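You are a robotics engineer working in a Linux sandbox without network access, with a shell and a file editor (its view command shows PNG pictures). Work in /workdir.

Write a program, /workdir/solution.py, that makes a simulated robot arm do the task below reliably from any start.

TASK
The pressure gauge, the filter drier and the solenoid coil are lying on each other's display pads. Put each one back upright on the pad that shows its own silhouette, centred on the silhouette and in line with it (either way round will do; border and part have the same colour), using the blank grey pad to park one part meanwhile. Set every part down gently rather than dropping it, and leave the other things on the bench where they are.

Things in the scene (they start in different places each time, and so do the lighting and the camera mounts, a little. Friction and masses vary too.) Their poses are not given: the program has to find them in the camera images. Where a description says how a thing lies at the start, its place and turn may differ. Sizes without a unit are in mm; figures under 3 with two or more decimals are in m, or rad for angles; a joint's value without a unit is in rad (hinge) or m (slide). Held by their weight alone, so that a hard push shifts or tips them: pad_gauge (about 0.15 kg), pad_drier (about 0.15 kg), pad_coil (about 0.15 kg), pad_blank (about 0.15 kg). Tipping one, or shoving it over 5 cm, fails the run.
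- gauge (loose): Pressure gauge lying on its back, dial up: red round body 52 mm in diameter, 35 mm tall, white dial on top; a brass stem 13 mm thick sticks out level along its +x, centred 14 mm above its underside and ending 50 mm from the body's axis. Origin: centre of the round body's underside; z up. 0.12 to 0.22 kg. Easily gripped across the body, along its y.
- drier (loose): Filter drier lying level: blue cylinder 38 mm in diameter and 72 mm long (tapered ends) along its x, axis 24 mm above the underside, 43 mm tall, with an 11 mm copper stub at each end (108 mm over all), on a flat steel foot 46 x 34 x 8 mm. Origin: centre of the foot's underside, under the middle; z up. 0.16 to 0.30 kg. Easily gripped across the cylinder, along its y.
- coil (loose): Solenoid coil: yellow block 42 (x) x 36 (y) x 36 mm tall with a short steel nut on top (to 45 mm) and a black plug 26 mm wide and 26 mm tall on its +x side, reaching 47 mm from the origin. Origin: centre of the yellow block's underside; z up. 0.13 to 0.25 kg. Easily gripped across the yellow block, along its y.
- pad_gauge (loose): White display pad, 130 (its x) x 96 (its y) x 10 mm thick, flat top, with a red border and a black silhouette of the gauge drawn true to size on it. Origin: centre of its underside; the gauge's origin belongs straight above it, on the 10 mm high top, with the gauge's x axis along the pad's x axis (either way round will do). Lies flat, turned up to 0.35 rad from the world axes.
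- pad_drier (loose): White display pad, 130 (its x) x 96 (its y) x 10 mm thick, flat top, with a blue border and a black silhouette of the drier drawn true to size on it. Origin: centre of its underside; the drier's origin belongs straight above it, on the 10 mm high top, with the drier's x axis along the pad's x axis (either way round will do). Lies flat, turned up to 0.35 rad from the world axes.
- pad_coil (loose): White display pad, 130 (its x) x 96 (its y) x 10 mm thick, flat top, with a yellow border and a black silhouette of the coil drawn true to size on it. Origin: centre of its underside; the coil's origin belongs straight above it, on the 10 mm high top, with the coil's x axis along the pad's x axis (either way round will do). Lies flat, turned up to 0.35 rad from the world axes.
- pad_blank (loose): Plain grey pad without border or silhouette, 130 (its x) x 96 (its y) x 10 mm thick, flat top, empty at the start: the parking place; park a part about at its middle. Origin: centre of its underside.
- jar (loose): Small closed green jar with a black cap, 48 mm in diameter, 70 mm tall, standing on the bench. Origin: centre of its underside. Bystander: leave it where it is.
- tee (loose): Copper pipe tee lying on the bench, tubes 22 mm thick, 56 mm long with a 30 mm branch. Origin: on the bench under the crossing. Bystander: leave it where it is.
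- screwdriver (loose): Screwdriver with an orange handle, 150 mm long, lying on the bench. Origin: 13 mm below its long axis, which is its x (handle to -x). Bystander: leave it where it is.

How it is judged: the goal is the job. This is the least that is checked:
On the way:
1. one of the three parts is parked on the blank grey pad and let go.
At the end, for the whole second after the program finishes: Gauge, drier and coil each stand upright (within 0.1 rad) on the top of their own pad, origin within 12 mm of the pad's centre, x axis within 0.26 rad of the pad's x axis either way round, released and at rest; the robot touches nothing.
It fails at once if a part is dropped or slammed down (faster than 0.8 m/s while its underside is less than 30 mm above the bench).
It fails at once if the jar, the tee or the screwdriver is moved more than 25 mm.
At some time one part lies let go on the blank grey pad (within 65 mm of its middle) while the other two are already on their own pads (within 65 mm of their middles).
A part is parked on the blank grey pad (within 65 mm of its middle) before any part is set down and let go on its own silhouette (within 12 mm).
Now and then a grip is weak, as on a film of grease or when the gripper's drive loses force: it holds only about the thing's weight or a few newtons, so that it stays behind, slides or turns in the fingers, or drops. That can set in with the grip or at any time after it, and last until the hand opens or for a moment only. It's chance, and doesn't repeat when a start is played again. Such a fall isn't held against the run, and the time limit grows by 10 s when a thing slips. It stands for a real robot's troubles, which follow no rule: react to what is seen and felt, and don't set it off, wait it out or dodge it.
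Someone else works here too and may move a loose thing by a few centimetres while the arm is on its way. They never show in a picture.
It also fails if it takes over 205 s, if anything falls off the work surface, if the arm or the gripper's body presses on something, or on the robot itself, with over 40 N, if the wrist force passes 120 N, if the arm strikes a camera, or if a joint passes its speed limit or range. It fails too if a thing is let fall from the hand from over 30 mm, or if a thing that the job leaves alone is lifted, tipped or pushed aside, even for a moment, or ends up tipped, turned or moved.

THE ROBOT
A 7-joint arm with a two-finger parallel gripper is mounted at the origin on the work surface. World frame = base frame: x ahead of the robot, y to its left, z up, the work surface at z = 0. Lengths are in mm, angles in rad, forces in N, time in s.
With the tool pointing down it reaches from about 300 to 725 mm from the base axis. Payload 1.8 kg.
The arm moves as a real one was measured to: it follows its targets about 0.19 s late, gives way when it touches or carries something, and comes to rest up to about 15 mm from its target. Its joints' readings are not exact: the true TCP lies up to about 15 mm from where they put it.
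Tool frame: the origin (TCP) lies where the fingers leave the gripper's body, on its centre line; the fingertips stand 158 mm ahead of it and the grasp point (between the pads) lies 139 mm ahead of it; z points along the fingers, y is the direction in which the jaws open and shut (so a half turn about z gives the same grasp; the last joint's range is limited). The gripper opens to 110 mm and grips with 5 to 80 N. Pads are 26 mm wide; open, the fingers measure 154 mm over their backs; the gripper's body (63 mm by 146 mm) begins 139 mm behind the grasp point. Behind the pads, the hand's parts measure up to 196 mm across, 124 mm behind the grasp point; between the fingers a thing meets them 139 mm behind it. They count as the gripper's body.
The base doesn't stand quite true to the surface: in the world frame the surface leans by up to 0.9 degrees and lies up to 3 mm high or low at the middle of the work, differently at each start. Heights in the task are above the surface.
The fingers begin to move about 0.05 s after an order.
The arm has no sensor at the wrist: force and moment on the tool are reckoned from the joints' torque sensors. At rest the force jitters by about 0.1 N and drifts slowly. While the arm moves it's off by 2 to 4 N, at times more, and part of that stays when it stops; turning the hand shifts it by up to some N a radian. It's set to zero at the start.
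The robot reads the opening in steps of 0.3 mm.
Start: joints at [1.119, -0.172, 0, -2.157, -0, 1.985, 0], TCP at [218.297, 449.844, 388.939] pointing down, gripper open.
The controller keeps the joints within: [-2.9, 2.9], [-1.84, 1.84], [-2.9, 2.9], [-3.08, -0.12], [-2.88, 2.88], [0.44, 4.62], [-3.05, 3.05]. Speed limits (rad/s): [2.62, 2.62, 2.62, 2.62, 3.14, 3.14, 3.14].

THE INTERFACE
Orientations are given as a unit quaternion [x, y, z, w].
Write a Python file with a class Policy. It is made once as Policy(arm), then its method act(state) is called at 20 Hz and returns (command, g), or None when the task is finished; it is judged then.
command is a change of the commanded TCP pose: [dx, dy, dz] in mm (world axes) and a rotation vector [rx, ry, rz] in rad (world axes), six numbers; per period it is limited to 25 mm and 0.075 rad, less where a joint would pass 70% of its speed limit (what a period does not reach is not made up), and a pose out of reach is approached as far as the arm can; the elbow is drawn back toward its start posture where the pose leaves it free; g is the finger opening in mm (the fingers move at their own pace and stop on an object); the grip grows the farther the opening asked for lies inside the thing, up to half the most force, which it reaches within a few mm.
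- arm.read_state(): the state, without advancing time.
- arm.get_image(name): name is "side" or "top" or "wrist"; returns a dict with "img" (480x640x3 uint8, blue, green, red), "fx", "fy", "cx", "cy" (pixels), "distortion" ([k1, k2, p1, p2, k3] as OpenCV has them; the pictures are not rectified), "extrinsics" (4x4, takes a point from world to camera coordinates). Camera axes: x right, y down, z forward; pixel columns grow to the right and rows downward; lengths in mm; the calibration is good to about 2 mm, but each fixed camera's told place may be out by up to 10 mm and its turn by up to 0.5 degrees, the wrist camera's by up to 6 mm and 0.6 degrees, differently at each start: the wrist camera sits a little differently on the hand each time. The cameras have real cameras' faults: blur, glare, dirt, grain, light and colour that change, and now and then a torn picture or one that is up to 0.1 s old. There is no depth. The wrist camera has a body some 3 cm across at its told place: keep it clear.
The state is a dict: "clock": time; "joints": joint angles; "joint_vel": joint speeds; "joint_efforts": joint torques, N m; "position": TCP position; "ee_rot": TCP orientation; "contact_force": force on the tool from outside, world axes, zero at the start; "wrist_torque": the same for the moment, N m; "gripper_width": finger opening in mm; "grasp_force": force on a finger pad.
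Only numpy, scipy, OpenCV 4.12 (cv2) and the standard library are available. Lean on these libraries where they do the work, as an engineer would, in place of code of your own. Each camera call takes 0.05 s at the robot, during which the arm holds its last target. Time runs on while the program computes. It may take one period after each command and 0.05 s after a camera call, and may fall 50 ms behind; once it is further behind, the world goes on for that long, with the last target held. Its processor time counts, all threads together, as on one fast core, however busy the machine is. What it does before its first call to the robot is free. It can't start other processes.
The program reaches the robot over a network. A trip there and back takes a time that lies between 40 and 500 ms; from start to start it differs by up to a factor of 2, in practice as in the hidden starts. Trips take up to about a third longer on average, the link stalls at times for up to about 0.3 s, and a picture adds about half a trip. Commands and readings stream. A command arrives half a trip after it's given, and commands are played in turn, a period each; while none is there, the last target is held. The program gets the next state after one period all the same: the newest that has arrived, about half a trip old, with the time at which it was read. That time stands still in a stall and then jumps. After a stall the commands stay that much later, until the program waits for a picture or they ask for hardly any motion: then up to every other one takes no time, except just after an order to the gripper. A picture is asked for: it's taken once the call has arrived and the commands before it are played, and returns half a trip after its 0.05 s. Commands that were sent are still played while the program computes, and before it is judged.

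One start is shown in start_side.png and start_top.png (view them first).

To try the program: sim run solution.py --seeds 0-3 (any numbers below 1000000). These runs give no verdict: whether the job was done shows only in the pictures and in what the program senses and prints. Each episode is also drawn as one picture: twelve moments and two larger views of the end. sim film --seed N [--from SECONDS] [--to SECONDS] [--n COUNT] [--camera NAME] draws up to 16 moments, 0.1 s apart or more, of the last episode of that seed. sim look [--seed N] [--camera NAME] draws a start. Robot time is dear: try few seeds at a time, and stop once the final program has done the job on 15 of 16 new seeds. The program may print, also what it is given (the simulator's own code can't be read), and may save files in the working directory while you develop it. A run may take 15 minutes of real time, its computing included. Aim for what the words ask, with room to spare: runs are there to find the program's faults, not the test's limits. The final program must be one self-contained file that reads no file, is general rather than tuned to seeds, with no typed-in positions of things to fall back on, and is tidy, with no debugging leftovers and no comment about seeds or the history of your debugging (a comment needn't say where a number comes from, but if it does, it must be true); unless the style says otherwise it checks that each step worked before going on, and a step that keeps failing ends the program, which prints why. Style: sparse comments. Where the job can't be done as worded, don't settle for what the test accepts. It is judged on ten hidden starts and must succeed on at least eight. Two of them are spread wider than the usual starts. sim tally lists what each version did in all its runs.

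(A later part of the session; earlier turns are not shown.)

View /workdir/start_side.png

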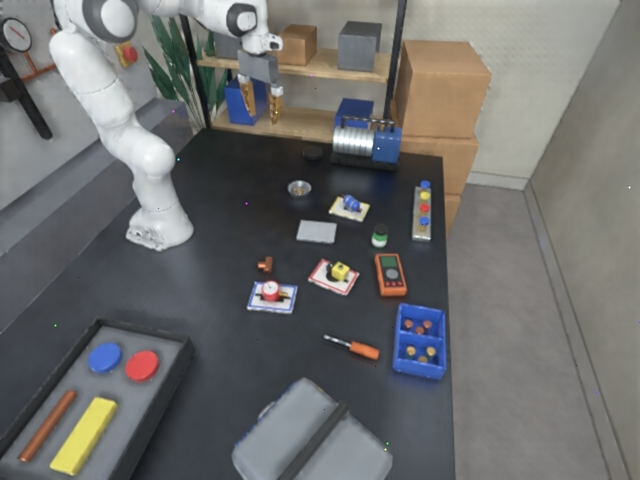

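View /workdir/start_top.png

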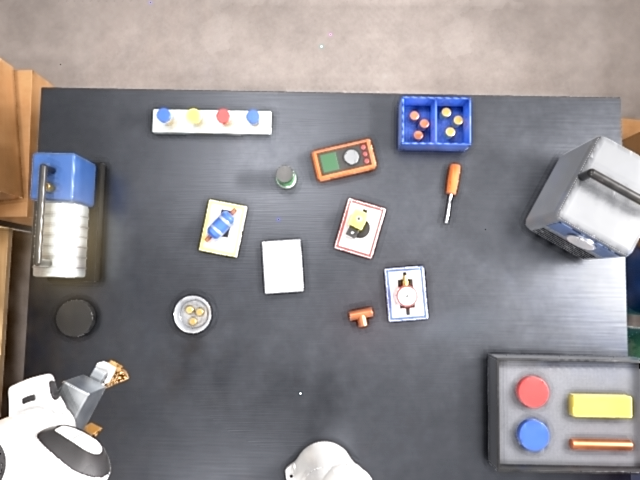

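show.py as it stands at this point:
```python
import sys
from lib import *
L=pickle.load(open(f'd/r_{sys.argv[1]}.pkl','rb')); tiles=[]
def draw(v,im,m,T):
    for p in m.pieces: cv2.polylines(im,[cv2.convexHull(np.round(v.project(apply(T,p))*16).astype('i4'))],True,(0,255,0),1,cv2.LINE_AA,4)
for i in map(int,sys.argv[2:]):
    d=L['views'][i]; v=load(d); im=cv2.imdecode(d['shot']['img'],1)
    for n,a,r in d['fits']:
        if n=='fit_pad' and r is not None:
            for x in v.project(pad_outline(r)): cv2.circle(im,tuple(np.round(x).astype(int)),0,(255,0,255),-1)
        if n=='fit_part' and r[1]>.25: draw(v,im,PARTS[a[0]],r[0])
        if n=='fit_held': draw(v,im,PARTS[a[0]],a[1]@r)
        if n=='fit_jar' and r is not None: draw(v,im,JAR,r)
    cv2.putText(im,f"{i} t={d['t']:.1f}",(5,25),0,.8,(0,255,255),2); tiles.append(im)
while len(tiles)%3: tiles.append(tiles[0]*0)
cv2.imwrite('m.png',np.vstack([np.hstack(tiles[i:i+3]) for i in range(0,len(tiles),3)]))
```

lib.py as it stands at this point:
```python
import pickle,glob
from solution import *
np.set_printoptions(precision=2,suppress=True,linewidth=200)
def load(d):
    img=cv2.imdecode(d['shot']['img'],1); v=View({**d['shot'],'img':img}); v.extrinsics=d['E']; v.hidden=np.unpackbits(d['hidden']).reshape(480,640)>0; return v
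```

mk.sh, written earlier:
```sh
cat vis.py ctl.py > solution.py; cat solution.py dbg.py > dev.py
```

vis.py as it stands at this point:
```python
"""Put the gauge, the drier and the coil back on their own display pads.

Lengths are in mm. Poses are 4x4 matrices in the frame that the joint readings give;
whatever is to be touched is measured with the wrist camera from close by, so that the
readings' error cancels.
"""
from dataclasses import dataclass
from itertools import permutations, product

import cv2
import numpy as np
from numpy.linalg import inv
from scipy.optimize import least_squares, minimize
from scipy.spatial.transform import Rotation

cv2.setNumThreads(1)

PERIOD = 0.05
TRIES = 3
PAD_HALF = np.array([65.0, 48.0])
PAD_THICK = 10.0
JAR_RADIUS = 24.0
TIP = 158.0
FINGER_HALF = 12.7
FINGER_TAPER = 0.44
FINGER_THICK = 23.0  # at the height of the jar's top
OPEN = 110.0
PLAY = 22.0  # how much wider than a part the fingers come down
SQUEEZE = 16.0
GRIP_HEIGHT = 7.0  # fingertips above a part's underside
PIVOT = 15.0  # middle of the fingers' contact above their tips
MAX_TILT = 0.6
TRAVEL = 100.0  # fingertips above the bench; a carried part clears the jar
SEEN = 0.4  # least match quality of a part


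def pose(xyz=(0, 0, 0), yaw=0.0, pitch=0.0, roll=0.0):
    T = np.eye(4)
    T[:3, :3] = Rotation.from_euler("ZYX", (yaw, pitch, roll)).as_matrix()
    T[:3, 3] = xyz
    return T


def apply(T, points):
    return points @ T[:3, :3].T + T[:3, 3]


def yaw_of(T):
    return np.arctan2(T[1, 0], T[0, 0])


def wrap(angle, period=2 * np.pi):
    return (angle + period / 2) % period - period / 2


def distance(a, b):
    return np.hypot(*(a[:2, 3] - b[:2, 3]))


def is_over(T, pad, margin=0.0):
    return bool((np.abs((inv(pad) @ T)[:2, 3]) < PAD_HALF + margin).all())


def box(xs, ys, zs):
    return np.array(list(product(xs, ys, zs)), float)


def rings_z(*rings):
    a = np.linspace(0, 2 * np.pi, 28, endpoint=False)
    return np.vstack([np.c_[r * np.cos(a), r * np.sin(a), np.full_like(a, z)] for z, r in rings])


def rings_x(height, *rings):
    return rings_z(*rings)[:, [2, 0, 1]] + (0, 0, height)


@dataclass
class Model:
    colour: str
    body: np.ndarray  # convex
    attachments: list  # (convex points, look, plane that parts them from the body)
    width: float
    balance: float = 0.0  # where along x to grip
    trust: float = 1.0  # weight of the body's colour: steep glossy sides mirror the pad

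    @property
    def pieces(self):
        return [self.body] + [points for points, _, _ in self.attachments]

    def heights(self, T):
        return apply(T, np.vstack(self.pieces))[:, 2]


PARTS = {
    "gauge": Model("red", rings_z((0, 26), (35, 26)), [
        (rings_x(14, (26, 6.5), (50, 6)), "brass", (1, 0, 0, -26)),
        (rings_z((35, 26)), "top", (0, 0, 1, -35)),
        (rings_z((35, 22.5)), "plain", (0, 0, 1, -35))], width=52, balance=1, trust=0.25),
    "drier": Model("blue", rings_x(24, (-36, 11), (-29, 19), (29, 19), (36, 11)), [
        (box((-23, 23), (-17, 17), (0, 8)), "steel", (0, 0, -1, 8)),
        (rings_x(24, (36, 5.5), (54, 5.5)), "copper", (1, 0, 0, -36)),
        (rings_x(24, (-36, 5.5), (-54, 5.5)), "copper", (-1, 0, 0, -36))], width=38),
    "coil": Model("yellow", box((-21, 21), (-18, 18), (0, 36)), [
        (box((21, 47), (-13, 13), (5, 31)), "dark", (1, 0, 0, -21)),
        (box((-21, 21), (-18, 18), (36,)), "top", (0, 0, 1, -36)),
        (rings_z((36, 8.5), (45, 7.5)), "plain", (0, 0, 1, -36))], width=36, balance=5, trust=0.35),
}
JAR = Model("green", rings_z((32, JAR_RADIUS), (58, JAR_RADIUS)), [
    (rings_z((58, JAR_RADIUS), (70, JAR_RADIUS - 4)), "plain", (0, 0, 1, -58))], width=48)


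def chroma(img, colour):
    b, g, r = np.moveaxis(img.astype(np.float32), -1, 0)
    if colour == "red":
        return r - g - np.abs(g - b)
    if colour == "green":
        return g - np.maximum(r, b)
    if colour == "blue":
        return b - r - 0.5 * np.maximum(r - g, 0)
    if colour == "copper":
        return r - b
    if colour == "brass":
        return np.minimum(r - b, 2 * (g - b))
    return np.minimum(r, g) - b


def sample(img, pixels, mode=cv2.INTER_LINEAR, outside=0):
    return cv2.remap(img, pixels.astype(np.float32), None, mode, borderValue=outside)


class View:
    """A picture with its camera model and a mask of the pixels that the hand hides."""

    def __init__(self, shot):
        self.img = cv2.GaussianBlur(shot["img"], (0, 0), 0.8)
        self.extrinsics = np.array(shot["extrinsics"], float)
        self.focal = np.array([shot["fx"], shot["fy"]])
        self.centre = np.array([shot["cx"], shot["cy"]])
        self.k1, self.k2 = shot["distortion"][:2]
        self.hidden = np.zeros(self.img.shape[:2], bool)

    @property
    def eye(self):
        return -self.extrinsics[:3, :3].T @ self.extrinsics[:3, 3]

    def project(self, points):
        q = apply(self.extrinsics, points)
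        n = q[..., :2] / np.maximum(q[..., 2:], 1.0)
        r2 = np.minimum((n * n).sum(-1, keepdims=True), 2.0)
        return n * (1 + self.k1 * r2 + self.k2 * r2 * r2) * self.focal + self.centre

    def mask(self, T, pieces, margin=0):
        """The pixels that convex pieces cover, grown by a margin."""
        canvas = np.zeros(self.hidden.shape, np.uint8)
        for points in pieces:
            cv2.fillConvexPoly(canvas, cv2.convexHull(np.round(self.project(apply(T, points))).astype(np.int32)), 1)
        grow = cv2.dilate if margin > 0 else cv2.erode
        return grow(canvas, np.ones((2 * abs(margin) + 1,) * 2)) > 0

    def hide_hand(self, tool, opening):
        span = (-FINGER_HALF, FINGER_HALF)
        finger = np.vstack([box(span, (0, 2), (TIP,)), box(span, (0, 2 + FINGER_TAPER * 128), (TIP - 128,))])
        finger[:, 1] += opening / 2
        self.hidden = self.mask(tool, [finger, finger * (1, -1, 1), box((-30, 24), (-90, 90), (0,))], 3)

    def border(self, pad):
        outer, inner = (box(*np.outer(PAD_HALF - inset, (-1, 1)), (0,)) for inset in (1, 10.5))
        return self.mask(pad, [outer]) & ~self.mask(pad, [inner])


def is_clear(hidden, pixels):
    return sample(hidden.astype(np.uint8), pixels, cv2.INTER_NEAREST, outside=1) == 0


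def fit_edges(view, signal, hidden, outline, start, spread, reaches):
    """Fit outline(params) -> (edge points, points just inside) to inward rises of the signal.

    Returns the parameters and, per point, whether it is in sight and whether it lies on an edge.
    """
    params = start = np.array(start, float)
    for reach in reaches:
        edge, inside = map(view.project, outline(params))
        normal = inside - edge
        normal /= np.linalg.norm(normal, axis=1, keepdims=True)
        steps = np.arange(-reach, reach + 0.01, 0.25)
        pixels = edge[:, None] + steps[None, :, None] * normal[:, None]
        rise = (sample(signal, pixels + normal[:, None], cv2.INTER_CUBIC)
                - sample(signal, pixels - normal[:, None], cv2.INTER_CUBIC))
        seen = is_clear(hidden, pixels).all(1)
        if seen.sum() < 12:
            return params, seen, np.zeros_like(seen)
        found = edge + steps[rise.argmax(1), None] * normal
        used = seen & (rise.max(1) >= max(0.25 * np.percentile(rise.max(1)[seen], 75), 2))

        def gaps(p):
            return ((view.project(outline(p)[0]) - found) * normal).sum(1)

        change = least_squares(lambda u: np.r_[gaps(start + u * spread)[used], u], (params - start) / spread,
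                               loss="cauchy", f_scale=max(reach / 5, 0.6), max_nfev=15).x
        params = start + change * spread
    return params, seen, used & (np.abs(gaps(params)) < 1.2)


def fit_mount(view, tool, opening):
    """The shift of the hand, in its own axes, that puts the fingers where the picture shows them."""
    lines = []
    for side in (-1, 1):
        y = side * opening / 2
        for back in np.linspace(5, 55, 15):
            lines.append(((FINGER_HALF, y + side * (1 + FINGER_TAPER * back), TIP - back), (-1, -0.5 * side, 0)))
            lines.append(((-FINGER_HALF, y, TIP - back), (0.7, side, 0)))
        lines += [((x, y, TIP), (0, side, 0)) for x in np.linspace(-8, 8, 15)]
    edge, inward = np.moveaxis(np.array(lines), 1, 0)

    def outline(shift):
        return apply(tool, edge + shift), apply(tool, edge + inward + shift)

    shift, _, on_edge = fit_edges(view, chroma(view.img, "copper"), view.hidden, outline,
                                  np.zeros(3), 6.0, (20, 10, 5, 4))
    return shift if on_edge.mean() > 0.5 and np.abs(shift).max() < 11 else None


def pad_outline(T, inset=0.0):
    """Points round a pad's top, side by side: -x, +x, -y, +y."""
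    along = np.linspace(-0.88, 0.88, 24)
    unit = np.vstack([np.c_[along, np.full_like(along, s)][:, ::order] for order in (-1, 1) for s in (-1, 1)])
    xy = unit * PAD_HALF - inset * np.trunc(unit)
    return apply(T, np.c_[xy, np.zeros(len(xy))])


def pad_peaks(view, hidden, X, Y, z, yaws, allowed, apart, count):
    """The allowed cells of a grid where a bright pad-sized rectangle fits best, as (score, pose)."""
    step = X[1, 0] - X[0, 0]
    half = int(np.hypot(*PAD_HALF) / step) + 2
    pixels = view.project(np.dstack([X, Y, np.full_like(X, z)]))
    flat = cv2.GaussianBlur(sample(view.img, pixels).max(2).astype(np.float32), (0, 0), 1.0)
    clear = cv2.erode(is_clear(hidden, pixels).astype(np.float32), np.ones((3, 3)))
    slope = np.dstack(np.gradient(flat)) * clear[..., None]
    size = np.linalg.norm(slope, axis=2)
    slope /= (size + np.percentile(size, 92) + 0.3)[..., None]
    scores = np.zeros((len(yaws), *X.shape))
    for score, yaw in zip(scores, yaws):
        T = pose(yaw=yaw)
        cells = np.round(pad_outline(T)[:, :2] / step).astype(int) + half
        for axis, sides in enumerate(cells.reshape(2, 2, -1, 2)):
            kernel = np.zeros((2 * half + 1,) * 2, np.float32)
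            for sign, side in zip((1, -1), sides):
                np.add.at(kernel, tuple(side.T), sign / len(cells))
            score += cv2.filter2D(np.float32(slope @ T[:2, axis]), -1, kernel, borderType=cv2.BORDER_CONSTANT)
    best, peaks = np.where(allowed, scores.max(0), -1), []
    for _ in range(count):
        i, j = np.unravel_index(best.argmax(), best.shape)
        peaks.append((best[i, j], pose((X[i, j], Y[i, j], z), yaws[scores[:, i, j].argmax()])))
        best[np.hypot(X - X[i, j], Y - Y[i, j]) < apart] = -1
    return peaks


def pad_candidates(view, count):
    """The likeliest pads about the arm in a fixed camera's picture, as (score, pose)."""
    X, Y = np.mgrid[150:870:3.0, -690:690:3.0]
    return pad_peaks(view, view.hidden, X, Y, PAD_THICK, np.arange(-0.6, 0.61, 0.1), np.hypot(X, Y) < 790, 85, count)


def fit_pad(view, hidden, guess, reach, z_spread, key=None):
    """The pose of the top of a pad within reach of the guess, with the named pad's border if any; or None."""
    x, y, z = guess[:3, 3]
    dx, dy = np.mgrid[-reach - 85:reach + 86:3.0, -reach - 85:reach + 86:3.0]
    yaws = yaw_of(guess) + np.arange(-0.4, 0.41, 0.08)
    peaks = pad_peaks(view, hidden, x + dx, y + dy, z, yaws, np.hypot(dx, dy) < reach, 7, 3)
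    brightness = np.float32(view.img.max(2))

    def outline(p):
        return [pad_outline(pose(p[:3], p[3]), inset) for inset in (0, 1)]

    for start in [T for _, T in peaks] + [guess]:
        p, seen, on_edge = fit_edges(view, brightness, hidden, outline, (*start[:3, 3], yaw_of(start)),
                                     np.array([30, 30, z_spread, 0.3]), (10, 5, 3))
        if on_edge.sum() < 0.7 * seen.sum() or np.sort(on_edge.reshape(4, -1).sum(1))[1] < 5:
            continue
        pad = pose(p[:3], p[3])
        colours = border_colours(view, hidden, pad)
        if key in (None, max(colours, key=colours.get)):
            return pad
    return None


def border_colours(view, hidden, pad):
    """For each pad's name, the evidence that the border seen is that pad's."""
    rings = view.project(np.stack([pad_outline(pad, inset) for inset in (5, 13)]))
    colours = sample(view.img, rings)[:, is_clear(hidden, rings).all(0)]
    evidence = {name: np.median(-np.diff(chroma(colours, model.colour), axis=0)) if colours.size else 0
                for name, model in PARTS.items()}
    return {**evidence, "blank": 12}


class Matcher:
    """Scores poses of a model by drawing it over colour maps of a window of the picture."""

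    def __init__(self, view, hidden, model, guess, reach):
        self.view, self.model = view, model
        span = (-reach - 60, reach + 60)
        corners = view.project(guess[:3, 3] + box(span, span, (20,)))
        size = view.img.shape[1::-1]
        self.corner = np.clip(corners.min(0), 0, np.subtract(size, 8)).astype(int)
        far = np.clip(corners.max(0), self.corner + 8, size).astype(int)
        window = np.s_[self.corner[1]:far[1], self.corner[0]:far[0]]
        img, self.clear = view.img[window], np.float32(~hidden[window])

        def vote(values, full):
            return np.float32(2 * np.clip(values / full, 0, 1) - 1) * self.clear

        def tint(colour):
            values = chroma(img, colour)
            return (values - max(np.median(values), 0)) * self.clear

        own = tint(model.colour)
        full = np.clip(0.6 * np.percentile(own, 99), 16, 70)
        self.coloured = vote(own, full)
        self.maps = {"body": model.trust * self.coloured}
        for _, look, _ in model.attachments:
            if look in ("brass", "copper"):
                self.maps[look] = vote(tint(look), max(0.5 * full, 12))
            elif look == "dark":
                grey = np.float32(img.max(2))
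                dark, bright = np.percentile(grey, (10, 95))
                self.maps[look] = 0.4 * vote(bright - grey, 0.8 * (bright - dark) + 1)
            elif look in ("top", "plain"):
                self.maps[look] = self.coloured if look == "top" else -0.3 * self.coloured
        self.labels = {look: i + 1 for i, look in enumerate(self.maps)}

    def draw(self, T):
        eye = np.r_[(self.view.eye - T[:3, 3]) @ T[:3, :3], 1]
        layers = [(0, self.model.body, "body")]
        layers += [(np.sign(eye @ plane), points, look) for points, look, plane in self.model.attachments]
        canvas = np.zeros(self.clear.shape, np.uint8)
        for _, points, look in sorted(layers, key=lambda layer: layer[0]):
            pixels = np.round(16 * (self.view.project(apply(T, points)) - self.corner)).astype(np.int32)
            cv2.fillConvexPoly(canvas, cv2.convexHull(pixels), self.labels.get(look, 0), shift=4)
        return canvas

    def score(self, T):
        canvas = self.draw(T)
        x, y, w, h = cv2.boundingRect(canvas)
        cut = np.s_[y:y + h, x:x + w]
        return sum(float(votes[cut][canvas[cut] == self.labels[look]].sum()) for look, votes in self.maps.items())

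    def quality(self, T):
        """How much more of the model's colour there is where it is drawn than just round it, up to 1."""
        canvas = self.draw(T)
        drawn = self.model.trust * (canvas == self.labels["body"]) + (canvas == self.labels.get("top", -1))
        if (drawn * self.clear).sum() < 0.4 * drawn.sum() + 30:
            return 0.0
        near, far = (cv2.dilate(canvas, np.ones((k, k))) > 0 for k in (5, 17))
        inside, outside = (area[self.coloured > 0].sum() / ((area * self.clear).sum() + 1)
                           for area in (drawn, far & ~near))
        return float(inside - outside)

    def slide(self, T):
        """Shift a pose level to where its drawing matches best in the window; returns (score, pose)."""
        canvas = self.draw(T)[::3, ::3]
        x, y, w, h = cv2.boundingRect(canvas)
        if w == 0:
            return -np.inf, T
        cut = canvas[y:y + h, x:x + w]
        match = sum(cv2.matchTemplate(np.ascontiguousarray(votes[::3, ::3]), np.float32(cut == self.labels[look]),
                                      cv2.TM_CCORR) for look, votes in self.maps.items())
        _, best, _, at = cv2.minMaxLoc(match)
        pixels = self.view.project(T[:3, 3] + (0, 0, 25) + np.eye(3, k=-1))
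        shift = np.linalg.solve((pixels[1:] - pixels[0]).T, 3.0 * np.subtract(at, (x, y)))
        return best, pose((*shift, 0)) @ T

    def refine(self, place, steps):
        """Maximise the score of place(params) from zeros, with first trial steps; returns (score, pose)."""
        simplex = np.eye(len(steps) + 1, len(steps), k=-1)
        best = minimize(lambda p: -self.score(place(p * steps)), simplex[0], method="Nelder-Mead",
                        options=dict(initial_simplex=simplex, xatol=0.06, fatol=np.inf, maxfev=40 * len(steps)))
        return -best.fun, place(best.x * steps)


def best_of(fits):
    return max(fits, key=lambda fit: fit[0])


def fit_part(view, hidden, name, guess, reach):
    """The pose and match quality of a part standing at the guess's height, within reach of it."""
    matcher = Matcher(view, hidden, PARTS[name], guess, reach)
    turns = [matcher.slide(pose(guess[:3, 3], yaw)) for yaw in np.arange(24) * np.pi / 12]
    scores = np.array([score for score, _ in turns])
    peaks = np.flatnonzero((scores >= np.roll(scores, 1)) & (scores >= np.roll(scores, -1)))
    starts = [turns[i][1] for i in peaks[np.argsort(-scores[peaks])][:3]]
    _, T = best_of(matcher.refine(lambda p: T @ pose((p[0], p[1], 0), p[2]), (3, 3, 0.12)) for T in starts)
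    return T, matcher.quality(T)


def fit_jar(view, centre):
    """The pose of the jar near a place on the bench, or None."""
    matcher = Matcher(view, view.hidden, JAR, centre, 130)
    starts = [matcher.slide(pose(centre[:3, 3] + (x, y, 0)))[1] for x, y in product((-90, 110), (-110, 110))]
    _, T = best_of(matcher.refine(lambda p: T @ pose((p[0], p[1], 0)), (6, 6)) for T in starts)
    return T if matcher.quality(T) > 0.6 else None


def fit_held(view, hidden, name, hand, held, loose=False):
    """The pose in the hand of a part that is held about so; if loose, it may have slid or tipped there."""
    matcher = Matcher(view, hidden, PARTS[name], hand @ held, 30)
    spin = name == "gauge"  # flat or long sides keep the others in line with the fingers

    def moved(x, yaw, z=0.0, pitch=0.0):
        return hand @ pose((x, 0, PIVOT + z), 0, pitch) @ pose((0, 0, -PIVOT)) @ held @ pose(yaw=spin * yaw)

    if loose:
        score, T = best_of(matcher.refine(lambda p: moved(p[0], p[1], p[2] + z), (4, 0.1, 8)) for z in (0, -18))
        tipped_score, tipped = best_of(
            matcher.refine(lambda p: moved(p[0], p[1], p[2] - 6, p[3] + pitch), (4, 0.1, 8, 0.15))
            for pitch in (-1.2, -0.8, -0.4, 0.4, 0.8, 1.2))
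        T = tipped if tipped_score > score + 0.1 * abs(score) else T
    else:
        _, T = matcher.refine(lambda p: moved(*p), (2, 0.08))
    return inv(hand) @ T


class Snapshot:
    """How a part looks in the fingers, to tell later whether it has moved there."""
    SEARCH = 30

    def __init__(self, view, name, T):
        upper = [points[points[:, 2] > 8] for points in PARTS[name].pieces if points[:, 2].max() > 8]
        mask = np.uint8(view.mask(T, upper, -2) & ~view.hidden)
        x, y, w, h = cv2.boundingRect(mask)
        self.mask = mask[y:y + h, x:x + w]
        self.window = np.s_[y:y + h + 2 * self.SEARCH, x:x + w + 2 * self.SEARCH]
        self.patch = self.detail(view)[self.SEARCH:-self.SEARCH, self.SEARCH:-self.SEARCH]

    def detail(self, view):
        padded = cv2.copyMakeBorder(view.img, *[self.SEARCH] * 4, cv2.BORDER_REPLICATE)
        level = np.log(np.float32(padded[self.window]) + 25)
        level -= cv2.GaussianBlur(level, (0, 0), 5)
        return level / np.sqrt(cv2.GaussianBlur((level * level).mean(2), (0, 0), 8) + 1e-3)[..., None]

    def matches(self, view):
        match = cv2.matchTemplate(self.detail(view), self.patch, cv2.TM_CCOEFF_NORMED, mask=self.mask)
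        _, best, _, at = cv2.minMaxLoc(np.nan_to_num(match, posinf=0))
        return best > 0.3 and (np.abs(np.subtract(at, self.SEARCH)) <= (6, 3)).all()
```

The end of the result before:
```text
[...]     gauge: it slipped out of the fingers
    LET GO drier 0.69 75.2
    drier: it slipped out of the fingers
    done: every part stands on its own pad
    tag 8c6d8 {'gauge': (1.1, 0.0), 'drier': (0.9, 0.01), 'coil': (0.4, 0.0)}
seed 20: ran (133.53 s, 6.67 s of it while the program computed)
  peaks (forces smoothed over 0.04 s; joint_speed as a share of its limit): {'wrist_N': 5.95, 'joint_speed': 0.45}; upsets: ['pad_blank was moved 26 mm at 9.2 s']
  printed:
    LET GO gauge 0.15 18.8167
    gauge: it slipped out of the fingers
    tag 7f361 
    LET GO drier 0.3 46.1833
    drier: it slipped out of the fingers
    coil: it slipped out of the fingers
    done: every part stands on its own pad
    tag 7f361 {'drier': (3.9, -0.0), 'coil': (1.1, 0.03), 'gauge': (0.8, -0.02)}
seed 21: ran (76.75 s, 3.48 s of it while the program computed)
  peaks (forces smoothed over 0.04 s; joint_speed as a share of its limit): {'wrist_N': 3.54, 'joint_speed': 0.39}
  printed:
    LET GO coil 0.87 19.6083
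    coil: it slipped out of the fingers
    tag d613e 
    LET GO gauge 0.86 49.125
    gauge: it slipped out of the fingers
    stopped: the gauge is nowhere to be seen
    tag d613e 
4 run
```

```bash
cd /workdir; awk '$1>17 && $1<40' d/r_bf832.txt | cut -c1-140; awk '$1>48 && $1<62' d/r_d613e.txt | cut -c1-140;  grep -B8 -A12 "FAIL" d/r_7f361.txt | tail -40| cut -c1-140
```

```text
 17.07   look 8 [ 446.54 -239.86   18.75    0.34   -0.      0.  ] err [ 2.7  -1.5   0.74  0.  ] F [-0.14  0.56  4.31] w 34.0 39.9
 17.07     fit_held coil inhand [ 3.31  0.   -7.74  3.14  0.    0.  ]
 17.07 carry ['coil', 'blank']
 19.27 FAIL carry it slipped out of the fingers
 19.58 locate ['coil']
 21.30     fit_mount [-4.73  1.61 -3.46]
 21.30   look 9 [ 586.77 -100.84   99.93   -0.08    0.02   -0.  ] err [ 1.53 -2.23 -3.63 -0.02] F [ 3.7   0.21 -0.83] w 109.9 0.0
 21.30     fit_part coil [ 582.89 -166.42    3.56    1.07    0.      0.  ] q=0.81
 21.30     fit_jar None
 23.73     fit_mount [-4.62  1.7  -3.81]
 23.73   look 10 [ 571.4  -166.43   99.13    1.05    0.      0.02] err [ 0.5  -0.01 -4.09 -0.02] F [ 0.22  0.34 -0.98] w 109.9 0.0
 23.73     fit_part coil [ 581.68 -168.3     3.36    2.62    0.      0.  ] q=0.64
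 23.73     fit_jar None
 23.73 pick ['coil']
 26.75   look 11 [ 571.16 -167.82   64.85   -0.49    0.01   -0.03] err [-6.19 -2.03  4.49  0.04] F [2.09 0.18 1.92] w 57.9 0.0
 26.75     fit_part coil [ 584.89 -165.64    3.34   -0.57    0.      0.  ] q=0.69
 28.08   look 12 [ 585.1  -168.24   59.12   -0.57   -0.     -0.01] err [-4.    0.11 -1.22  0.  ] F [2.43 0.33 0.66] w 57.9 0.0
 28.08     fit_part coil [ 585.18 -165.77    3.39   -0.59    0.      0.  ] q=0.68
 29.89   look 13 [ 589.56 -168.58    8.9    -0.59   -0.     -0.  ] err [ 0.22 -0.03 -1.49 -0.  ] F [ 3.56 -0.33  1.39] w 57.9 0.0
 30.88   look 14 [ 589.93 -168.03    8.88   -0.59    0.      0.  ] err [ 0.6   0.52 -1.51 -0.  ] F [ 3.13 -0.69  2.08] w 39.4 40.0
 30.88 FAIL pick the fingers closed to 39 mm
 31.21 locate ['coil']
 33.25   look 15 [ 591.58 -164.57  100.15   -0.59   -0.      0.01] err [ 6.4   1.2  -3.24  0.  ] F [3.27 1.17 0.56] w 109.9 0.0
 33.25     fit_part coil [ 584.52 -168.84    3.39   -0.58    0.      0.  ] q=0.66
 33.25     fit_jar None
 33.25 pick ['coil']
 34.67   look 16 [ 579.5  -169.48   60.75   -0.59    0.02   -0.01] err [-9.2   2.09  0.36 -0.01] F [ 2.86 -0.34  2.99] w 57.9 0.0
 34.67     fit_part coil [ 584.47 -168.14    3.37   -0.59    0.      0.  ] q=0.68
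 36.52   look 17 [ 584.48 -170.77   11.94   -0.59    0.01   -0.01] err [-4.15  0.13  1.57  0.  ] F [4.   0.09 2.03] w 57.9 0.0
 37.49   look 18 [ 584.8  -170.74   12.     -0.59    0.01   -0.01] err [-3.83  0.17  1.63  0.  ] F [3.42 0.34 2.94] w 39.7 40.0
 37.49 FAIL pick the fingers closed to 40 mm
 37.79 locate ['coil']
 39.76   look 19 [ 590.15 -169.32  100.14   -0.58   -0.      0.  ] err [ 5.67 -1.19 -3.24  0.  ] F [3.93 0.14 0.21] w 109.9 0.0
 39.76     fit_part coil [ 581.27 -172.81    3.38   -0.59    0.      0.  ] q=0.66
 39.76     fit_jar None
 39.76 pick ['coil']
 50.47 FAIL carry it slipped out of the fingers
 50.77 locate ['gauge']
 51.92   look 24 [499.82 -21.34 102.74  -0.39   0.02  -0.02] err [ 0.02 -2.89 -3.4  -0.01] F [0.34 0.5  0.18] w 109.9 0.0
 51.92     fit_pad [499.22 -16.56  15.71  -0.29   0.     0.  ]
 51.92     fit_part gauge [614.85 -82.98  15.71  -1.69   0.     0.  ] q=0.00
 53.31   look 25 [488.45 -20.5  102.68  -0.39   0.02  -0.02] err [ 0.64 -2.04 -3.5  -0.01] F [ 1.56 -0.47 -0.41] w 109.9 0.0
 53.31     fit_pad [499.14 -16.49  15.75  -0.29   0.     0.  ]
 53.31     fit_part gauge [ 445.67 -113.8    15.75    2.57    0.      0.  ] q=0.09
 53.31 search ['gauge']
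 55.28   look 26 [462.86 -15.99 225.23  -0.02  -0.01   0.01] err [ 3.05  2.46 -1.04 -0.02] F [ 1.85 -1.23  0.82] w 109.9 0.0
 55.28     fit_pad [500.57 -19.77  17.56  -0.3    0.     0.  ]
 55.28     fit_part gauge [ 439.56 -119.67   17.56    2.83    0.      0.  ] q=-0.07
 57.17   look 27 [ 385.45 -108.32  225.52   -0.02    0.      0.01] err [ 5.45  1.68 -1.46 -0.02] F [ 1.73 -0.59 -0.6 ] w 109.9 0.0
 57.17     fit_part gauge [ 424.41 -137.76    6.85    2.86    0.      0.  ] q=0.01
 59.22   look 28 [ 559.47 -114.96  220.57    0.01   -0.01   -0.02] err [-0.53 -4.96 -5.79  0.01] F [ 0.79 -0.64 -0.21] w 109.9 0.0
 59.22     fit_part gauge [704.   -24.07   6.22  -0.45   0.     0.  ] q=0.11
 61.65   look 29 [385.11 106.19 224.41   0.01   0.    -0.01] err [ 5.11 -3.81 -1.54  0.01] F [ 2.59 -0.63  0.2 ] w 109.9 0.0
 61.65     fit_part gauge [470.78  19.55   5.81  -0.52   0.     0.  ] q=0.20
 41.93     fit_part drier [517.58 158.98  11.8    1.52   0.     0.  ] q=0.80
 43.85   look 20 [517.45 158.1   20.     1.53   0.    -0.  ] err [-0.13 -0.88  1.2   0.01] F [-2.48 -0.56  1.62] w 60.1 0.0
 44.84   look 21 [517.8  157.67  19.8    1.53   0.    -0.  ] err [ 0.22 -1.31  0.99  0.01] F [-3.07 -0.67  5.01] w 33.5 39.9
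 44.84     fit_held drier inhand [ 2.39 -0.   -7.99 -0.    0.    0.  ]
 44.84 carry ['drier', 'drier']
 46.88 FAIL carry it slipped out of the fingers
 47.18 locate ['drier']
 48.80   look 22 [531.18  64.33  98.68   0.96   0.    -0.01] err [-1.45 -0.21 -4.18 -0.02] F [-0.37 -1.61  0.61] w 109.9 0.0
 48.80     fit_part drier [539.64  42.42   2.85  -2.3    0.     0.  ] q=0.63
 48.80     fit_jar [722.4   77.15   3.17   0.     0.     0.  ]
 48.80 pick ['drier']
 50.31   look 23 [534.75  37.63  58.88   0.88   0.01   0.01] err [-4.89 -4.79  1.02  0.03] F [0.82 2.61 1.19] w 60.1 0.0
 50.31     fit_part drier [539.12  42.74   3.17   0.84   0.     0.  ] q=0.66
 52.03   look 24 [540.49  40.22  19.49   0.86   0.01   0.  ] err [ 1.37 -2.52  2.32  0.01] F [1.2  1.45 2.5 ] w 60.1 0.0
 52.99   look 25 [540.86  40.89  19.54   0.86   0.01   0.  ] err [ 1.74 -1.85  2.37  0.01] F [1.03 1.32 2.69] w 39.7 40.0
 52.99     fit_held drier inhand [  1.87   0.   -16.38  -0.     0.     0.  ]
 52.99 carry ['drier', 'drier']
 55.42   look 26 [533.99 -31.48  94.54   0.35   0.01   0.  ] err [ 5.2  -3.67 -9.11  0.01] F [ 3.83 -0.27 -1.2 ] w 39.7 40.0
--
 68.57 pick ['coil']
 70.03   look 35 [692.37 173.93  70.67  -0.14   0.02  -0.01] err [-6.07 -1.54 -0.    0.  ] F [ 4.69 -1.8   0.33] w 57.9 0.0
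 70.03     fit_pad [687.12 182.59  13.63   0.01   0.     0.  ]
 70.03     fit_part coil [693.41 176.91  13.67  -0.14   0.     0.  ] q=0.94
 71.95   look 36 [701.25 175.36  22.07  -0.14   0.01  -0.01] err [ 2.89 -0.87  1.4  -0.  ] F [ 5.36 -1.82  0.41] w 57.9 0.0
 72.92   look 37 [701.46 175.05  22.07  -0.14   0.01  -0.01] err [ 3.1  -1.18  1.4  -0.  ] F [ 5.09 -1.36  0.73] w 35.6 5.3
 72.92     fit_held coil inhand [-8.63  0.   -8.44  0.    0.   -0.  ]
 72.92 carry ['coil', 'coil']
 74.02 FAIL carry it slipped out of the fingers
 74.33 locate ['coil']
 75.72   look 38 [702.81 170.74 101.56  -0.14  -0.01  -0.01] err [-1.9  -4.14 -3.04 -0.01] F [ 4.13 -1.03  1.02] w 109.9 0.0
 75.72     fit_pad [687.42 182.27  13.81   0.01   0.     0.  ]
 75.72     fit_part coil [694.23 176.28  13.81  -0.13   0.     0.  ] q=0.96
 75.72 pick ['coil']
 77.15   look 39 [696.59 173.03  70.62  -0.14   0.02  -0.01] err [-2.59 -2.59 -0.19 -0.01] F [ 5.32 -0.67  1.96] w 57.9 0.0
 77.15     fit_pad [687.03 182.48  13.52   0.01   0.     0.  ]
 77.15     fit_part coil [694.   176.37  13.81  -0.13   0.     0.  ] q=0.96
 79.06   look 40 [700.58 175.21  22.46  -0.14   0.01  -0.  ] err [ 1.63 -0.49  1.65 -0.  ] F [ 5.07 -1.83  1.09] w 57.9 0.0
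 80.04   look 41 [700.66 175.37  22.48  -0.14   0.01  -0.  ] err [ 1.7  -0.33  1.67 -0.  ] F [ 5.35 -1.65  1.2 ] w 33.7 40.0
 80.04     fit_held coil inhand [-7.72 -0.   -8.73 -0.    0.   -0.  ]
 80.04 carry ['coil', 'coil']
```

```bash
cd /workdir; python3 show.py bf832 9 10 13; cp m.png a.png; python3 show.py d613e 24 26 29; cp m.png b.png; python3 show.py 7f361 22 25 26; python3 -c "
import cv2,numpy as np
cv2.imwrite('m.png',np.vstack([cv2.imread(f) for f in ('a.png','b.png','m.png')]))"; awk '$1>52 && $1<68' d/r_7f361.txt | cut -c1-140
```

View /workdir/m.png

```text
 52.03   look 24 [540.49  40.22  19.49   0.86   0.01   0.  ] err [ 1.37 -2.52  2.32  0.01] F [1.2  1.45 2.5 ] w 60.1 0.0
 52.99   look 25 [540.86  40.89  19.54   0.86   0.01   0.  ] err [ 1.74 -1.85  2.37  0.01] F [1.03 1.32 2.69] w 39.7 40.0
 52.99     fit_held drier inhand [  1.87   0.   -16.38  -0.     0.     0.  ]
 52.99 carry ['drier', 'drier']
 55.42   look 26 [533.99 -31.48  94.54   0.35   0.01   0.  ] err [ 5.2  -3.67 -9.11  0.01] F [ 3.83 -0.27 -1.2 ] w 39.7 40.0
 55.42     fit_pad [531.52 -50.01  16.46  -0.11   0.     0.  ]
 57.12   look 27 [532.28 -51.34  94.49  -0.09   0.01  -0.  ] err [ 0.76 -1.33 -9.41  0.02] F [ 4.78  0.38 -1.23] w 39.7 40.0
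 57.12     fit_pad [531.53 -50.2   15.78  -0.1    0.     0.  ]
 57.12 set_down ['drier', 'drier']
 58.77   look 28 [523.68 -50.95  54.75  -0.1    0.02  -0.  ] err [-5.99 -0.94  2.27 -0.  ] F [ 3.79 -1.62 -1.02] w 39.7 40.0
 58.77     fit_pad [531.32 -49.45  15.5   -0.1    0.     0.  ]
 60.09   look 29 [527.66 -50.18  40.97  -0.1    0.    -0.  ] err [-1.8  -0.92  2.49  0.  ] F [ 4.6  -1.06  0.6 ] w 39.7 40.0
 60.09     fit_pad [531.32 -49.2   14.3   -0.1    0.     0.  ]
 61.29   look 30 [529.46 -49.82  38.32  -0.1   -0.    -0.  ] err [ 0.   -0.81  1.85  0.  ] F [ 4.84 -1.36  0.73] w 39.7 40.0
 61.29     fit_pad [531.41 -49.18  14.29  -0.1    0.     0.  ]
 62.88   look 31 [530.77 -49.58  30.36  -0.1   -0.    -0.  ] err [ 1.22 -0.59  5.89 -0.  ] F [ 2.95 -0.43  2.65] w 39.7 40.0
 63.94   look 32 [531.53 -49.52  30.18  -0.1   -0.01  -0.  ] err [ 1.97 -0.53 10.7  -0.  ] F [ 1.75 -0.36  5.77] w 39.7 40.0
 64.29 locate ['drier']
 66.21   look 33 [534.68 -49.06 102.48  -0.1   -0.01   0.  ] err [ 1.18  0.68 -1.45 -0.  ] F [ 5.66 -2.31 -1.03] w 109.9 0.0
 66.21     fit_pad [531.53 -50.21  14.37  -0.1    0.     0.  ]
 66.21     fit_part drier [533.66 -54.32  14.37  -0.1    0.     0.  ] q=0.77
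 66.21 PLACED ('drier', 'drier') [ 2.55 -3.87  0.    0.    0.    0.  ]
 66.21 transfer ['coil', 'coil']
 66.21 locate ['coil']
```

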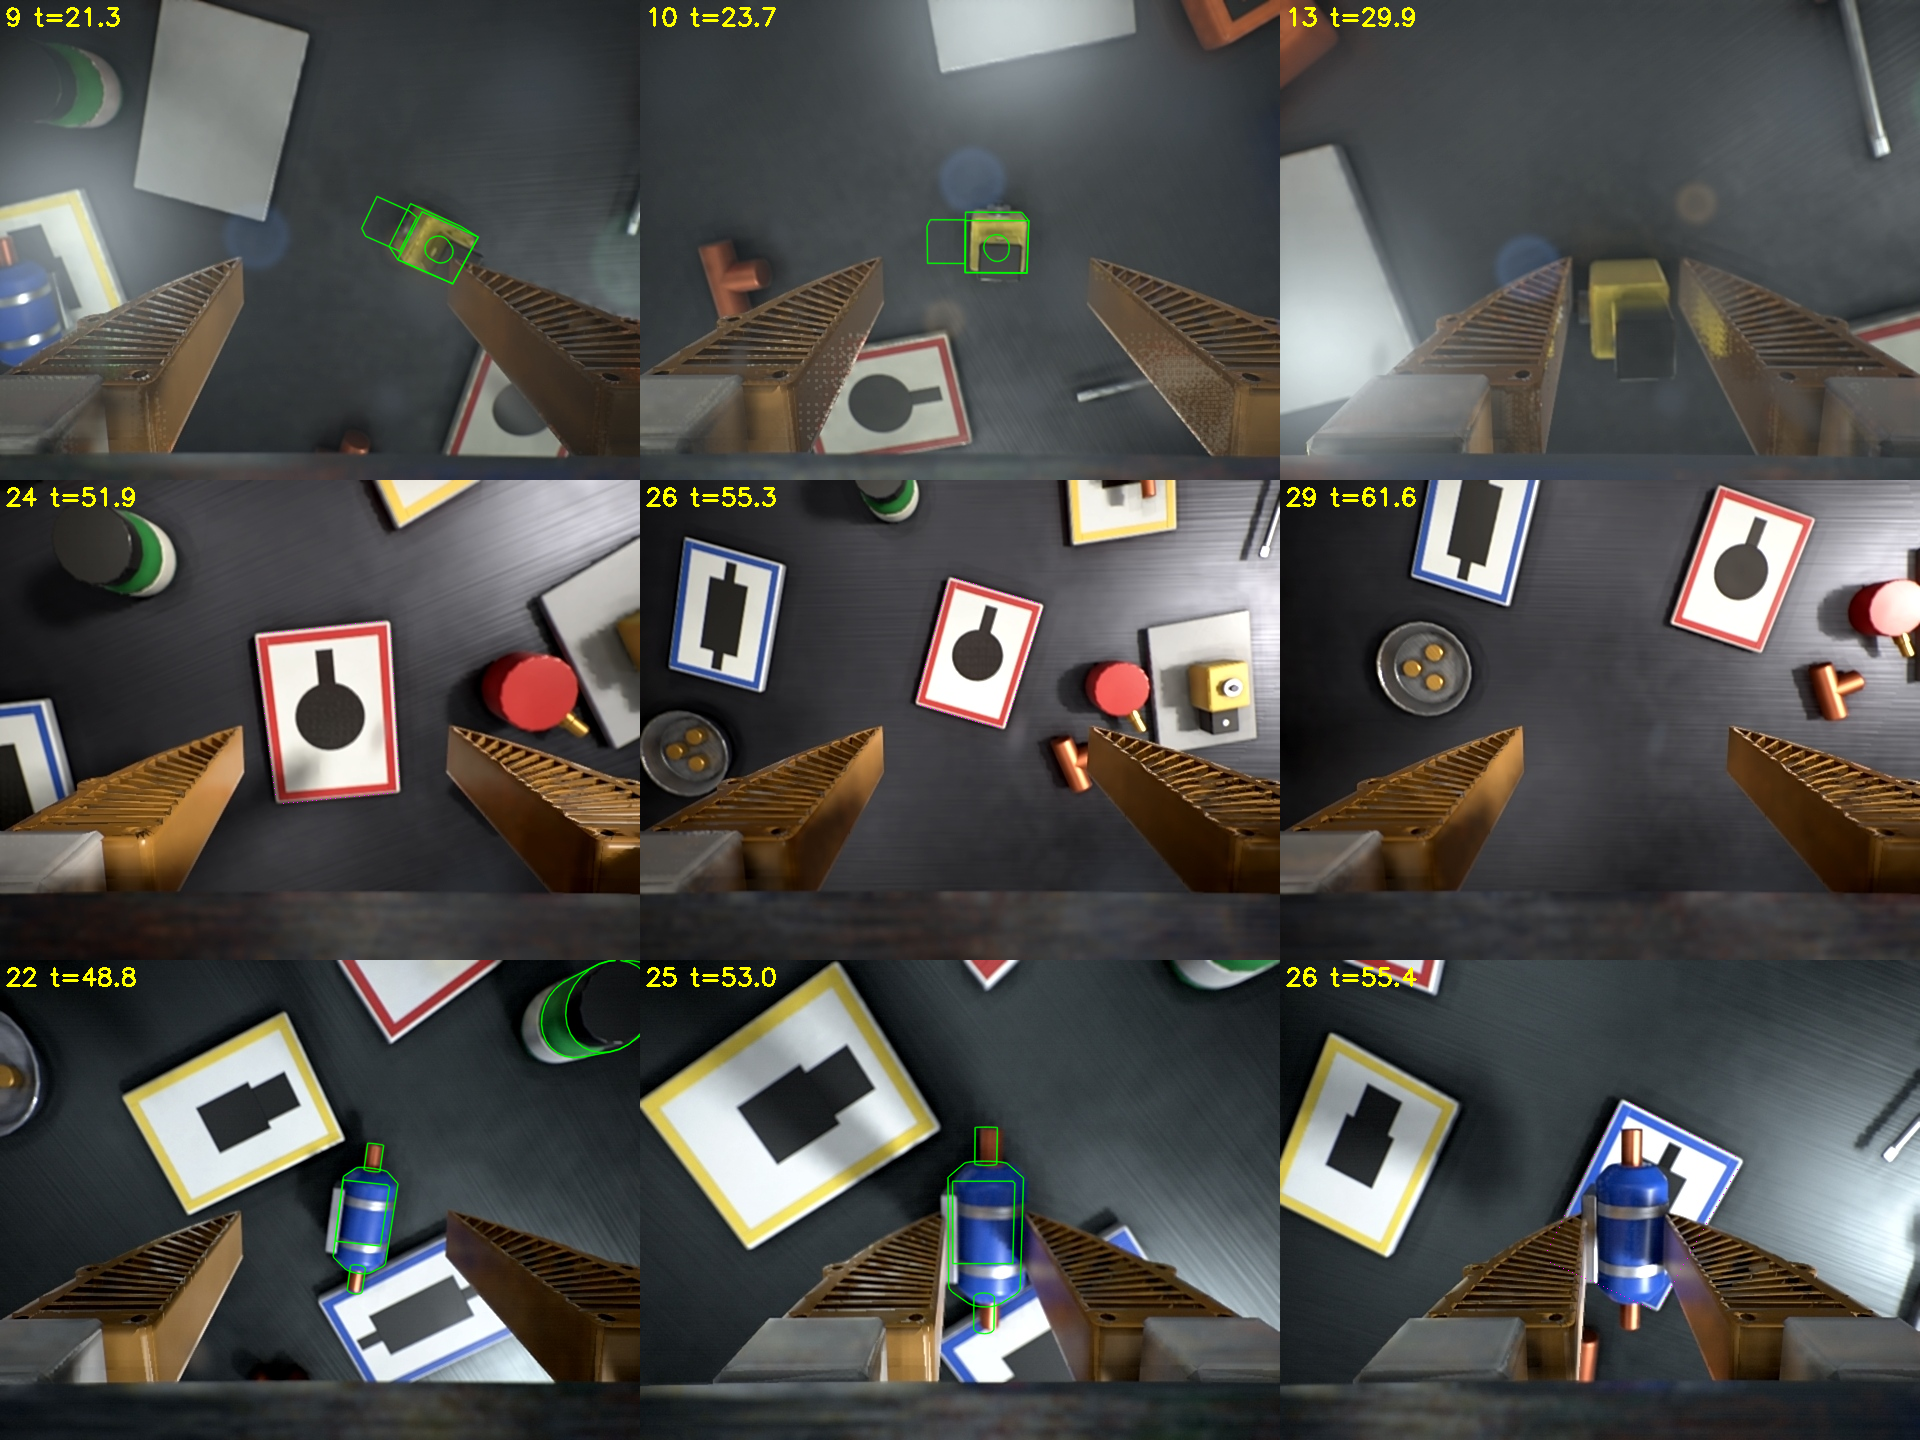

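```bash
cd /workdir; cat > t_c.py <<'E'
from lib import *
L=pickle.load(open('d/r_bf832.pkl','rb'))
ims=[cv2.imdecode(L['views'][i]['shot']['img'],1) for i in (3,4)]
for i in (2,3,4,5): print(i,L['views'][i].get('here'))
L2=pickle.load(open('old/r_cef9b.pkl','rb'))
# plane sweep on the orange rim between two survey views
for f in glob.glob('old/r_*.pkl')+glob.glob('d/r_*.pkl'):
    L=pickle.load(open(f,'rb')); vs=[]
    for d in L['views']:
        if 'here' not in d: continue
        v=load(d); b,g,r=np.moveaxis(v.img.astype('f4'),2,0); m=((r-g>50)&(g-b>20)&(r>110)&~v.hidden).astype('u1'); m[250:]=0
        m=cv2.morphologyEx(m,cv2.MORPH_OPEN,np.ones((5,5)))
        if m.sum()>2500: vs.append((v,m.astype('f4'),v.eye))
    best=None
    X,Y=np.mgrid[600:880:1.5,-300:200:1.5]
    for i,a in enumerate(vs):
        for b in vs[i+1:]:
            if not 70<np.linalg.norm(a[2]-b[2])<250: continue
            sc=[]
            for z in range(0,70,3):
                P=np.dstack([X,Y,X*0+z]); sc.append((sample(a[1],a[0].project(P))*sample(b[1],b[0].project(P))).sum()/(1))
            if best is None or max(sc)>best[0]: best=(max(sc),3*np.argmax(sc))
    print(f,best)
E
python3 t_c.py; sim film --seed 18 --n 1 --camera side
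```

```text
2 [563.48 130.91 112.32   0.17   0.02   0.  ]
3 [644.85 -35.15 112.15  -0.28  -0.01  -0.01]
4 [ 435.25 -225.83  112.3    -0.32    0.02    0.01]
5 [ 441.48 -233.97  100.66    0.33    0.01    0.  ]
old/r_6baea.pkl (np.float32(0.0), np.int64(0))
old/r_cef9b.pkl (np.float32(1042.8611), np.int64(0))
old/r_a29ab.pkl None
old/r_16a0e.pkl (np.float32(914.1127), np.int64(0))
old/r_e116c.pkl None
old/r_b20a2.pkl None
old/r_1c38e.pkl (np.float32(0.0), np.int64(0))
old/r_e3854.pkl None
old/r_37ecd.pkl (np.float32(851.45013), np.int64(0))
old/r_6b1fe.pkl None
old/r_1219f.pkl None
old/r_e98d7.pkl None
old/r_48e50.pkl (np.float32(860.7655), np.int64(0))
d/r_8c6d8.pkl (np.float32(694.01624), np.int64(0))
d/r_b20a2.pkl None
d/r_e3854.pkl None
d/r_bf832.pkl (np.float32(453.80804), np.int64(33))
d/r_7f361.pkl (np.float32(422.15576), np.int64(0))
d/r_d613e.pkl (np.float32(729.86615), np.int64(39))
d/r_1219f.pkl None
picture: /workdir/pics/part_0_18.png
```

```bash
cd /workdir; python3 - <<'E'
s=open('vis.py').read()
s=s.replace("from dataclasses import dataclass","from dataclasses import dataclass, replace")
s=s.replace('''    def heights(self, T):
        return apply(T, np.vstack(self.pieces))[:, 2]
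''','''    @property
    def middle(self):
        return self.body.mean(0)

    def heights(self, T):
        return apply(T, np.vstack(self.pieces))[:, 2]

    def resting(self, turn, xyz):
        """The pose, turned so, with the body's middle above a point and the lowest point at its height."""
        return pose(xyz - np.r_[apply(turn, self.middle)[:2], self.heights(turn).min()]) @ turn
''')
s=s.replace('''JAR = Model(''','''# The ways a fallen part can lie.
LIES = {name: [pose(), pose(roll=np.pi)][:1 + (name != "drier")] + [pose(pitch=tip) @ pose(yaw=s) for s in spins]
        for name, tip, spins in (("gauge", np.pi / 2, (-1.15, 1.15)), ("drier", 1.48, (np.pi / 2,)),
                                 ("coil", np.pi / 2, np.arange(4) * np.pi / 2))}
JAR = Model(''')
s=s.replace('''        self.labels = {look: i + 1 for i, look in enumerate(self.maps)}
''','''        self.labels = {look: i + 1 for i, look in enumerate(dict.fromkeys((*self.maps, "steel")))}
''').replace("self.labels.get(look, 0)","self.labels[look]")
s=s.replace('''        img, self.clear = view.img[window], np.float32(~hidden[window])
''','''        self.img = img = view.img[window]
        self.clear = np.float32(~hidden[window])
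''')
s=s.replace('''    def slide(self, T):''','''    def likeness(self, T):
        """A score that compares different ways of lying: the colour covered and the edges followed."""
        canvas = self.draw(T)
        coloured = np.isin(canvas, (self.labels["body"], self.labels.get("top", -1)))
        outlines = cv2.morphologyEx(np.where(coloured, self.labels["body"], canvas).astype(np.uint8),
                                    cv2.MORPH_GRADIENT, np.ones((3, 3))) > 0
        return self.coloured[coloured].sum() + EDGE_W * self.edges[outlines].sum()

    @cached_property
    def edges(self):
        level = np.log(np.float32(self.img).mean(2) + 20)
        slope = cv2.dilate(np.hypot(*np.gradient(level)), np.ones((2, 2)))
        return (2 * np.clip(slope / (EDGE_K * np.median(slope) + 0.004), 0, 1) - 1) * self.clear

    def slide(self, T):''')
s=s.replace("from itertools","from functools import cached_property\nfrom itertools").replace("SEEN = 0.4","EDGE_W, EDGE_K = 1.0, 5\nSEEN = 0.4")
a=s.index("def fit_part"); b=s.index("def fit_jar")
s=s[:a]+'''def fit_lying(matcher, lie, xyz, count):
    """The best few fits, as (score, pose), of a model that lies in a given way at the height of a point."""
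    turns = [matcher.slide(matcher.model.resting(pose(yaw=yaw) @ lie, xyz)) for yaw in np.arange(24) * np.pi / 12]
    scores = np.array([score for score, _ in turns])
    peaks = np.flatnonzero((scores >= np.roll(scores, 1)) & (scores >= np.roll(scores, -1)))
    starts = [turns[i][1] for i in peaks[np.argsort(-scores[peaks])][:count]]
    return [matcher.refine(lambda p: nudged(T, *p), (3, 3, 0.12)) for T in starts]


def fit_part(view, hidden, name, guess, reach):
    """The pose and match quality of a part standing at the guess's height, within reach of it."""
    matcher = Matcher(view, hidden, PARTS[name], guess, reach)
    _, T = best_of(fit_lying(matcher, pose(), guess[:3, 3], 3))
    return T, matcher.quality(T)


def fit_fallen(view, hidden, name, guess, reach):
    """As fit_part, for a part that may be lying on any side."""
    matcher = Matcher(view, hidden, replace(PARTS[name], trust=0.7), guess, reach)
    fits = [T for lie in LIES[name] for _, T in fit_lying(matcher, lie, guess[:3, 3], 4)]
    T = max(fits, key=matcher.likeness)
    return T, matcher.quality(T)


'''+s[b:]
s=s.replace('''def wrap(''','''def nudged(T, x, y, yaw=0.0):
    """A pose shifted level and turned about the vertical through its origin."""
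    return pose(T[:3, 3] + (x, y, 0), yaw) @ pose(-T[:3, 3]) @ T


def wrap(''')
s=s.replace("lambda p: T @ pose((p[0], p[1], 0)), (6, 6)","lambda p: nudged(T, *p), (6, 6)")
open('vis.py','w').write(s)
E
cat > drop2.py <<'E'


# test only: tips parts onto the bench and photographs them
def _run(s):
    yield from s.survey(); hand = s.hand; rng = np.random.default_rng()
    for name in ('coil', 'drier'):
        yield from s.locate(name); yield from s.pick(name)
        xy = max(product(np.arange(380, 600, 20), np.arange(-300, 300, 20)), key=lambda p: min(distance(pose((*p, 0)), T) for T in s.pads.values()))
        xy = np.add(xy, (0, 0)); yaw = rng.uniform(-1, 1)
        if name == 'drier': xy = s.pads['blank'][:2, 3] if rng.random() < .5 else max(product(np.arange(380, 600, 20), np.arange(-300, 300, 20)), key=lambda p: min(distance(pose((*p, 0)), T) for T in [*s.pads.values(), pose((*last, 0))]))
        last = xy
        yield from s.travel(xy, yaw, 110)
        tilt = (0, rng.choice([-.85, .85])) if name == 'drier' or rng.random() < .6 else (rng.choice([-1, 1]) * .95, 0)
        yield from hand.move((*xy, 62, yaw, *tilt)); yield from hand.wait(.6)
        hand.gripped = False; hand.opening = 100; yield from hand.wait(.5)
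        yield from hand.move((*xy, 110, yaw))
        _say('TIPPED', name, tilt, xy); print('tipped', name, tilt)
        yield from AFTER(s, name, xy)
def AFTER(s, name, xy):
    for yaw in (0, 1.0):
        yield from s.travel(xy, yaw); v = yield from s.hand.look(); _L['views'][-1]['probe'] = (name, pose((*xy, s.bench_z(xy) + 10 * (s.pad_under(pose((*xy, 0))) is not None))))
_Pol.run = _run
E
echo 'cat dev.py drop2.py > devtip.py' >> mk.sh; sh mk.sh; mkdir -p keep; cp d/r_{bf832,7f361,d613e,8c6d8}.pkl keep/; sim run devtip.py --seeds 22-25 | grep -v drawn
```

```text
seed 22: ran (43.87 s, 2.05 s of it while the program computed)
  peaks (forces smoothed over 0.04 s; joint_speed as a share of its limit): {'wrist_N': 6.93, 'joint_speed': 0.55}
  printed:
    tipped coil (np.float64(0.95), 0)
    tag 2a351 
    tipped drier (0, np.float64(-0.85))
    tag 2a351 
seed 23: ran (50.76 s, 2.33 s of it while the program computed)
  peaks (forces smoothed over 0.04 s; joint_speed as a share of its limit): {'wrist_N': 3.86, 'joint_speed': 0.69}; upsets: ['pad_blank was moved 27 mm at 5.7 s']
  printed:
    tipped coil (np.float64(0.95), 0)
    tag b221a 
    tipped drier (0, np.float64(0.85))
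    tag b221a 
seed 24: ran (47.49 s, 2.24 s of it while the program computed)
  peaks (forces smoothed over 0.04 s; joint_speed as a share of its limit): {'wrist_N': 3.9, 'joint_speed': 0.49}; upsets: ['pad_blank was moved 35 mm at 2.8 s']
  printed:
    tag d4646 
    tipped coil (0, np.float64(-0.85))
    tipped drier (0, np.float64(-0.85))
    tag d4646 
seed 25: stopped at 37.80 s: the arm or the gripper's body pressed on something with over 40 N (arm wrist2 on unit_c0) (37.8 s, 2.11 s of it while the program computed)
  peaks (forces smoothed over 0.04 s; joint_speed as a share of its limit): {'wrist_N': 23.68, 'joint_speed': 0.58}
  printed:
    tipped coil (0, np.float64(0.85))
    tag dca02 
4 run
```

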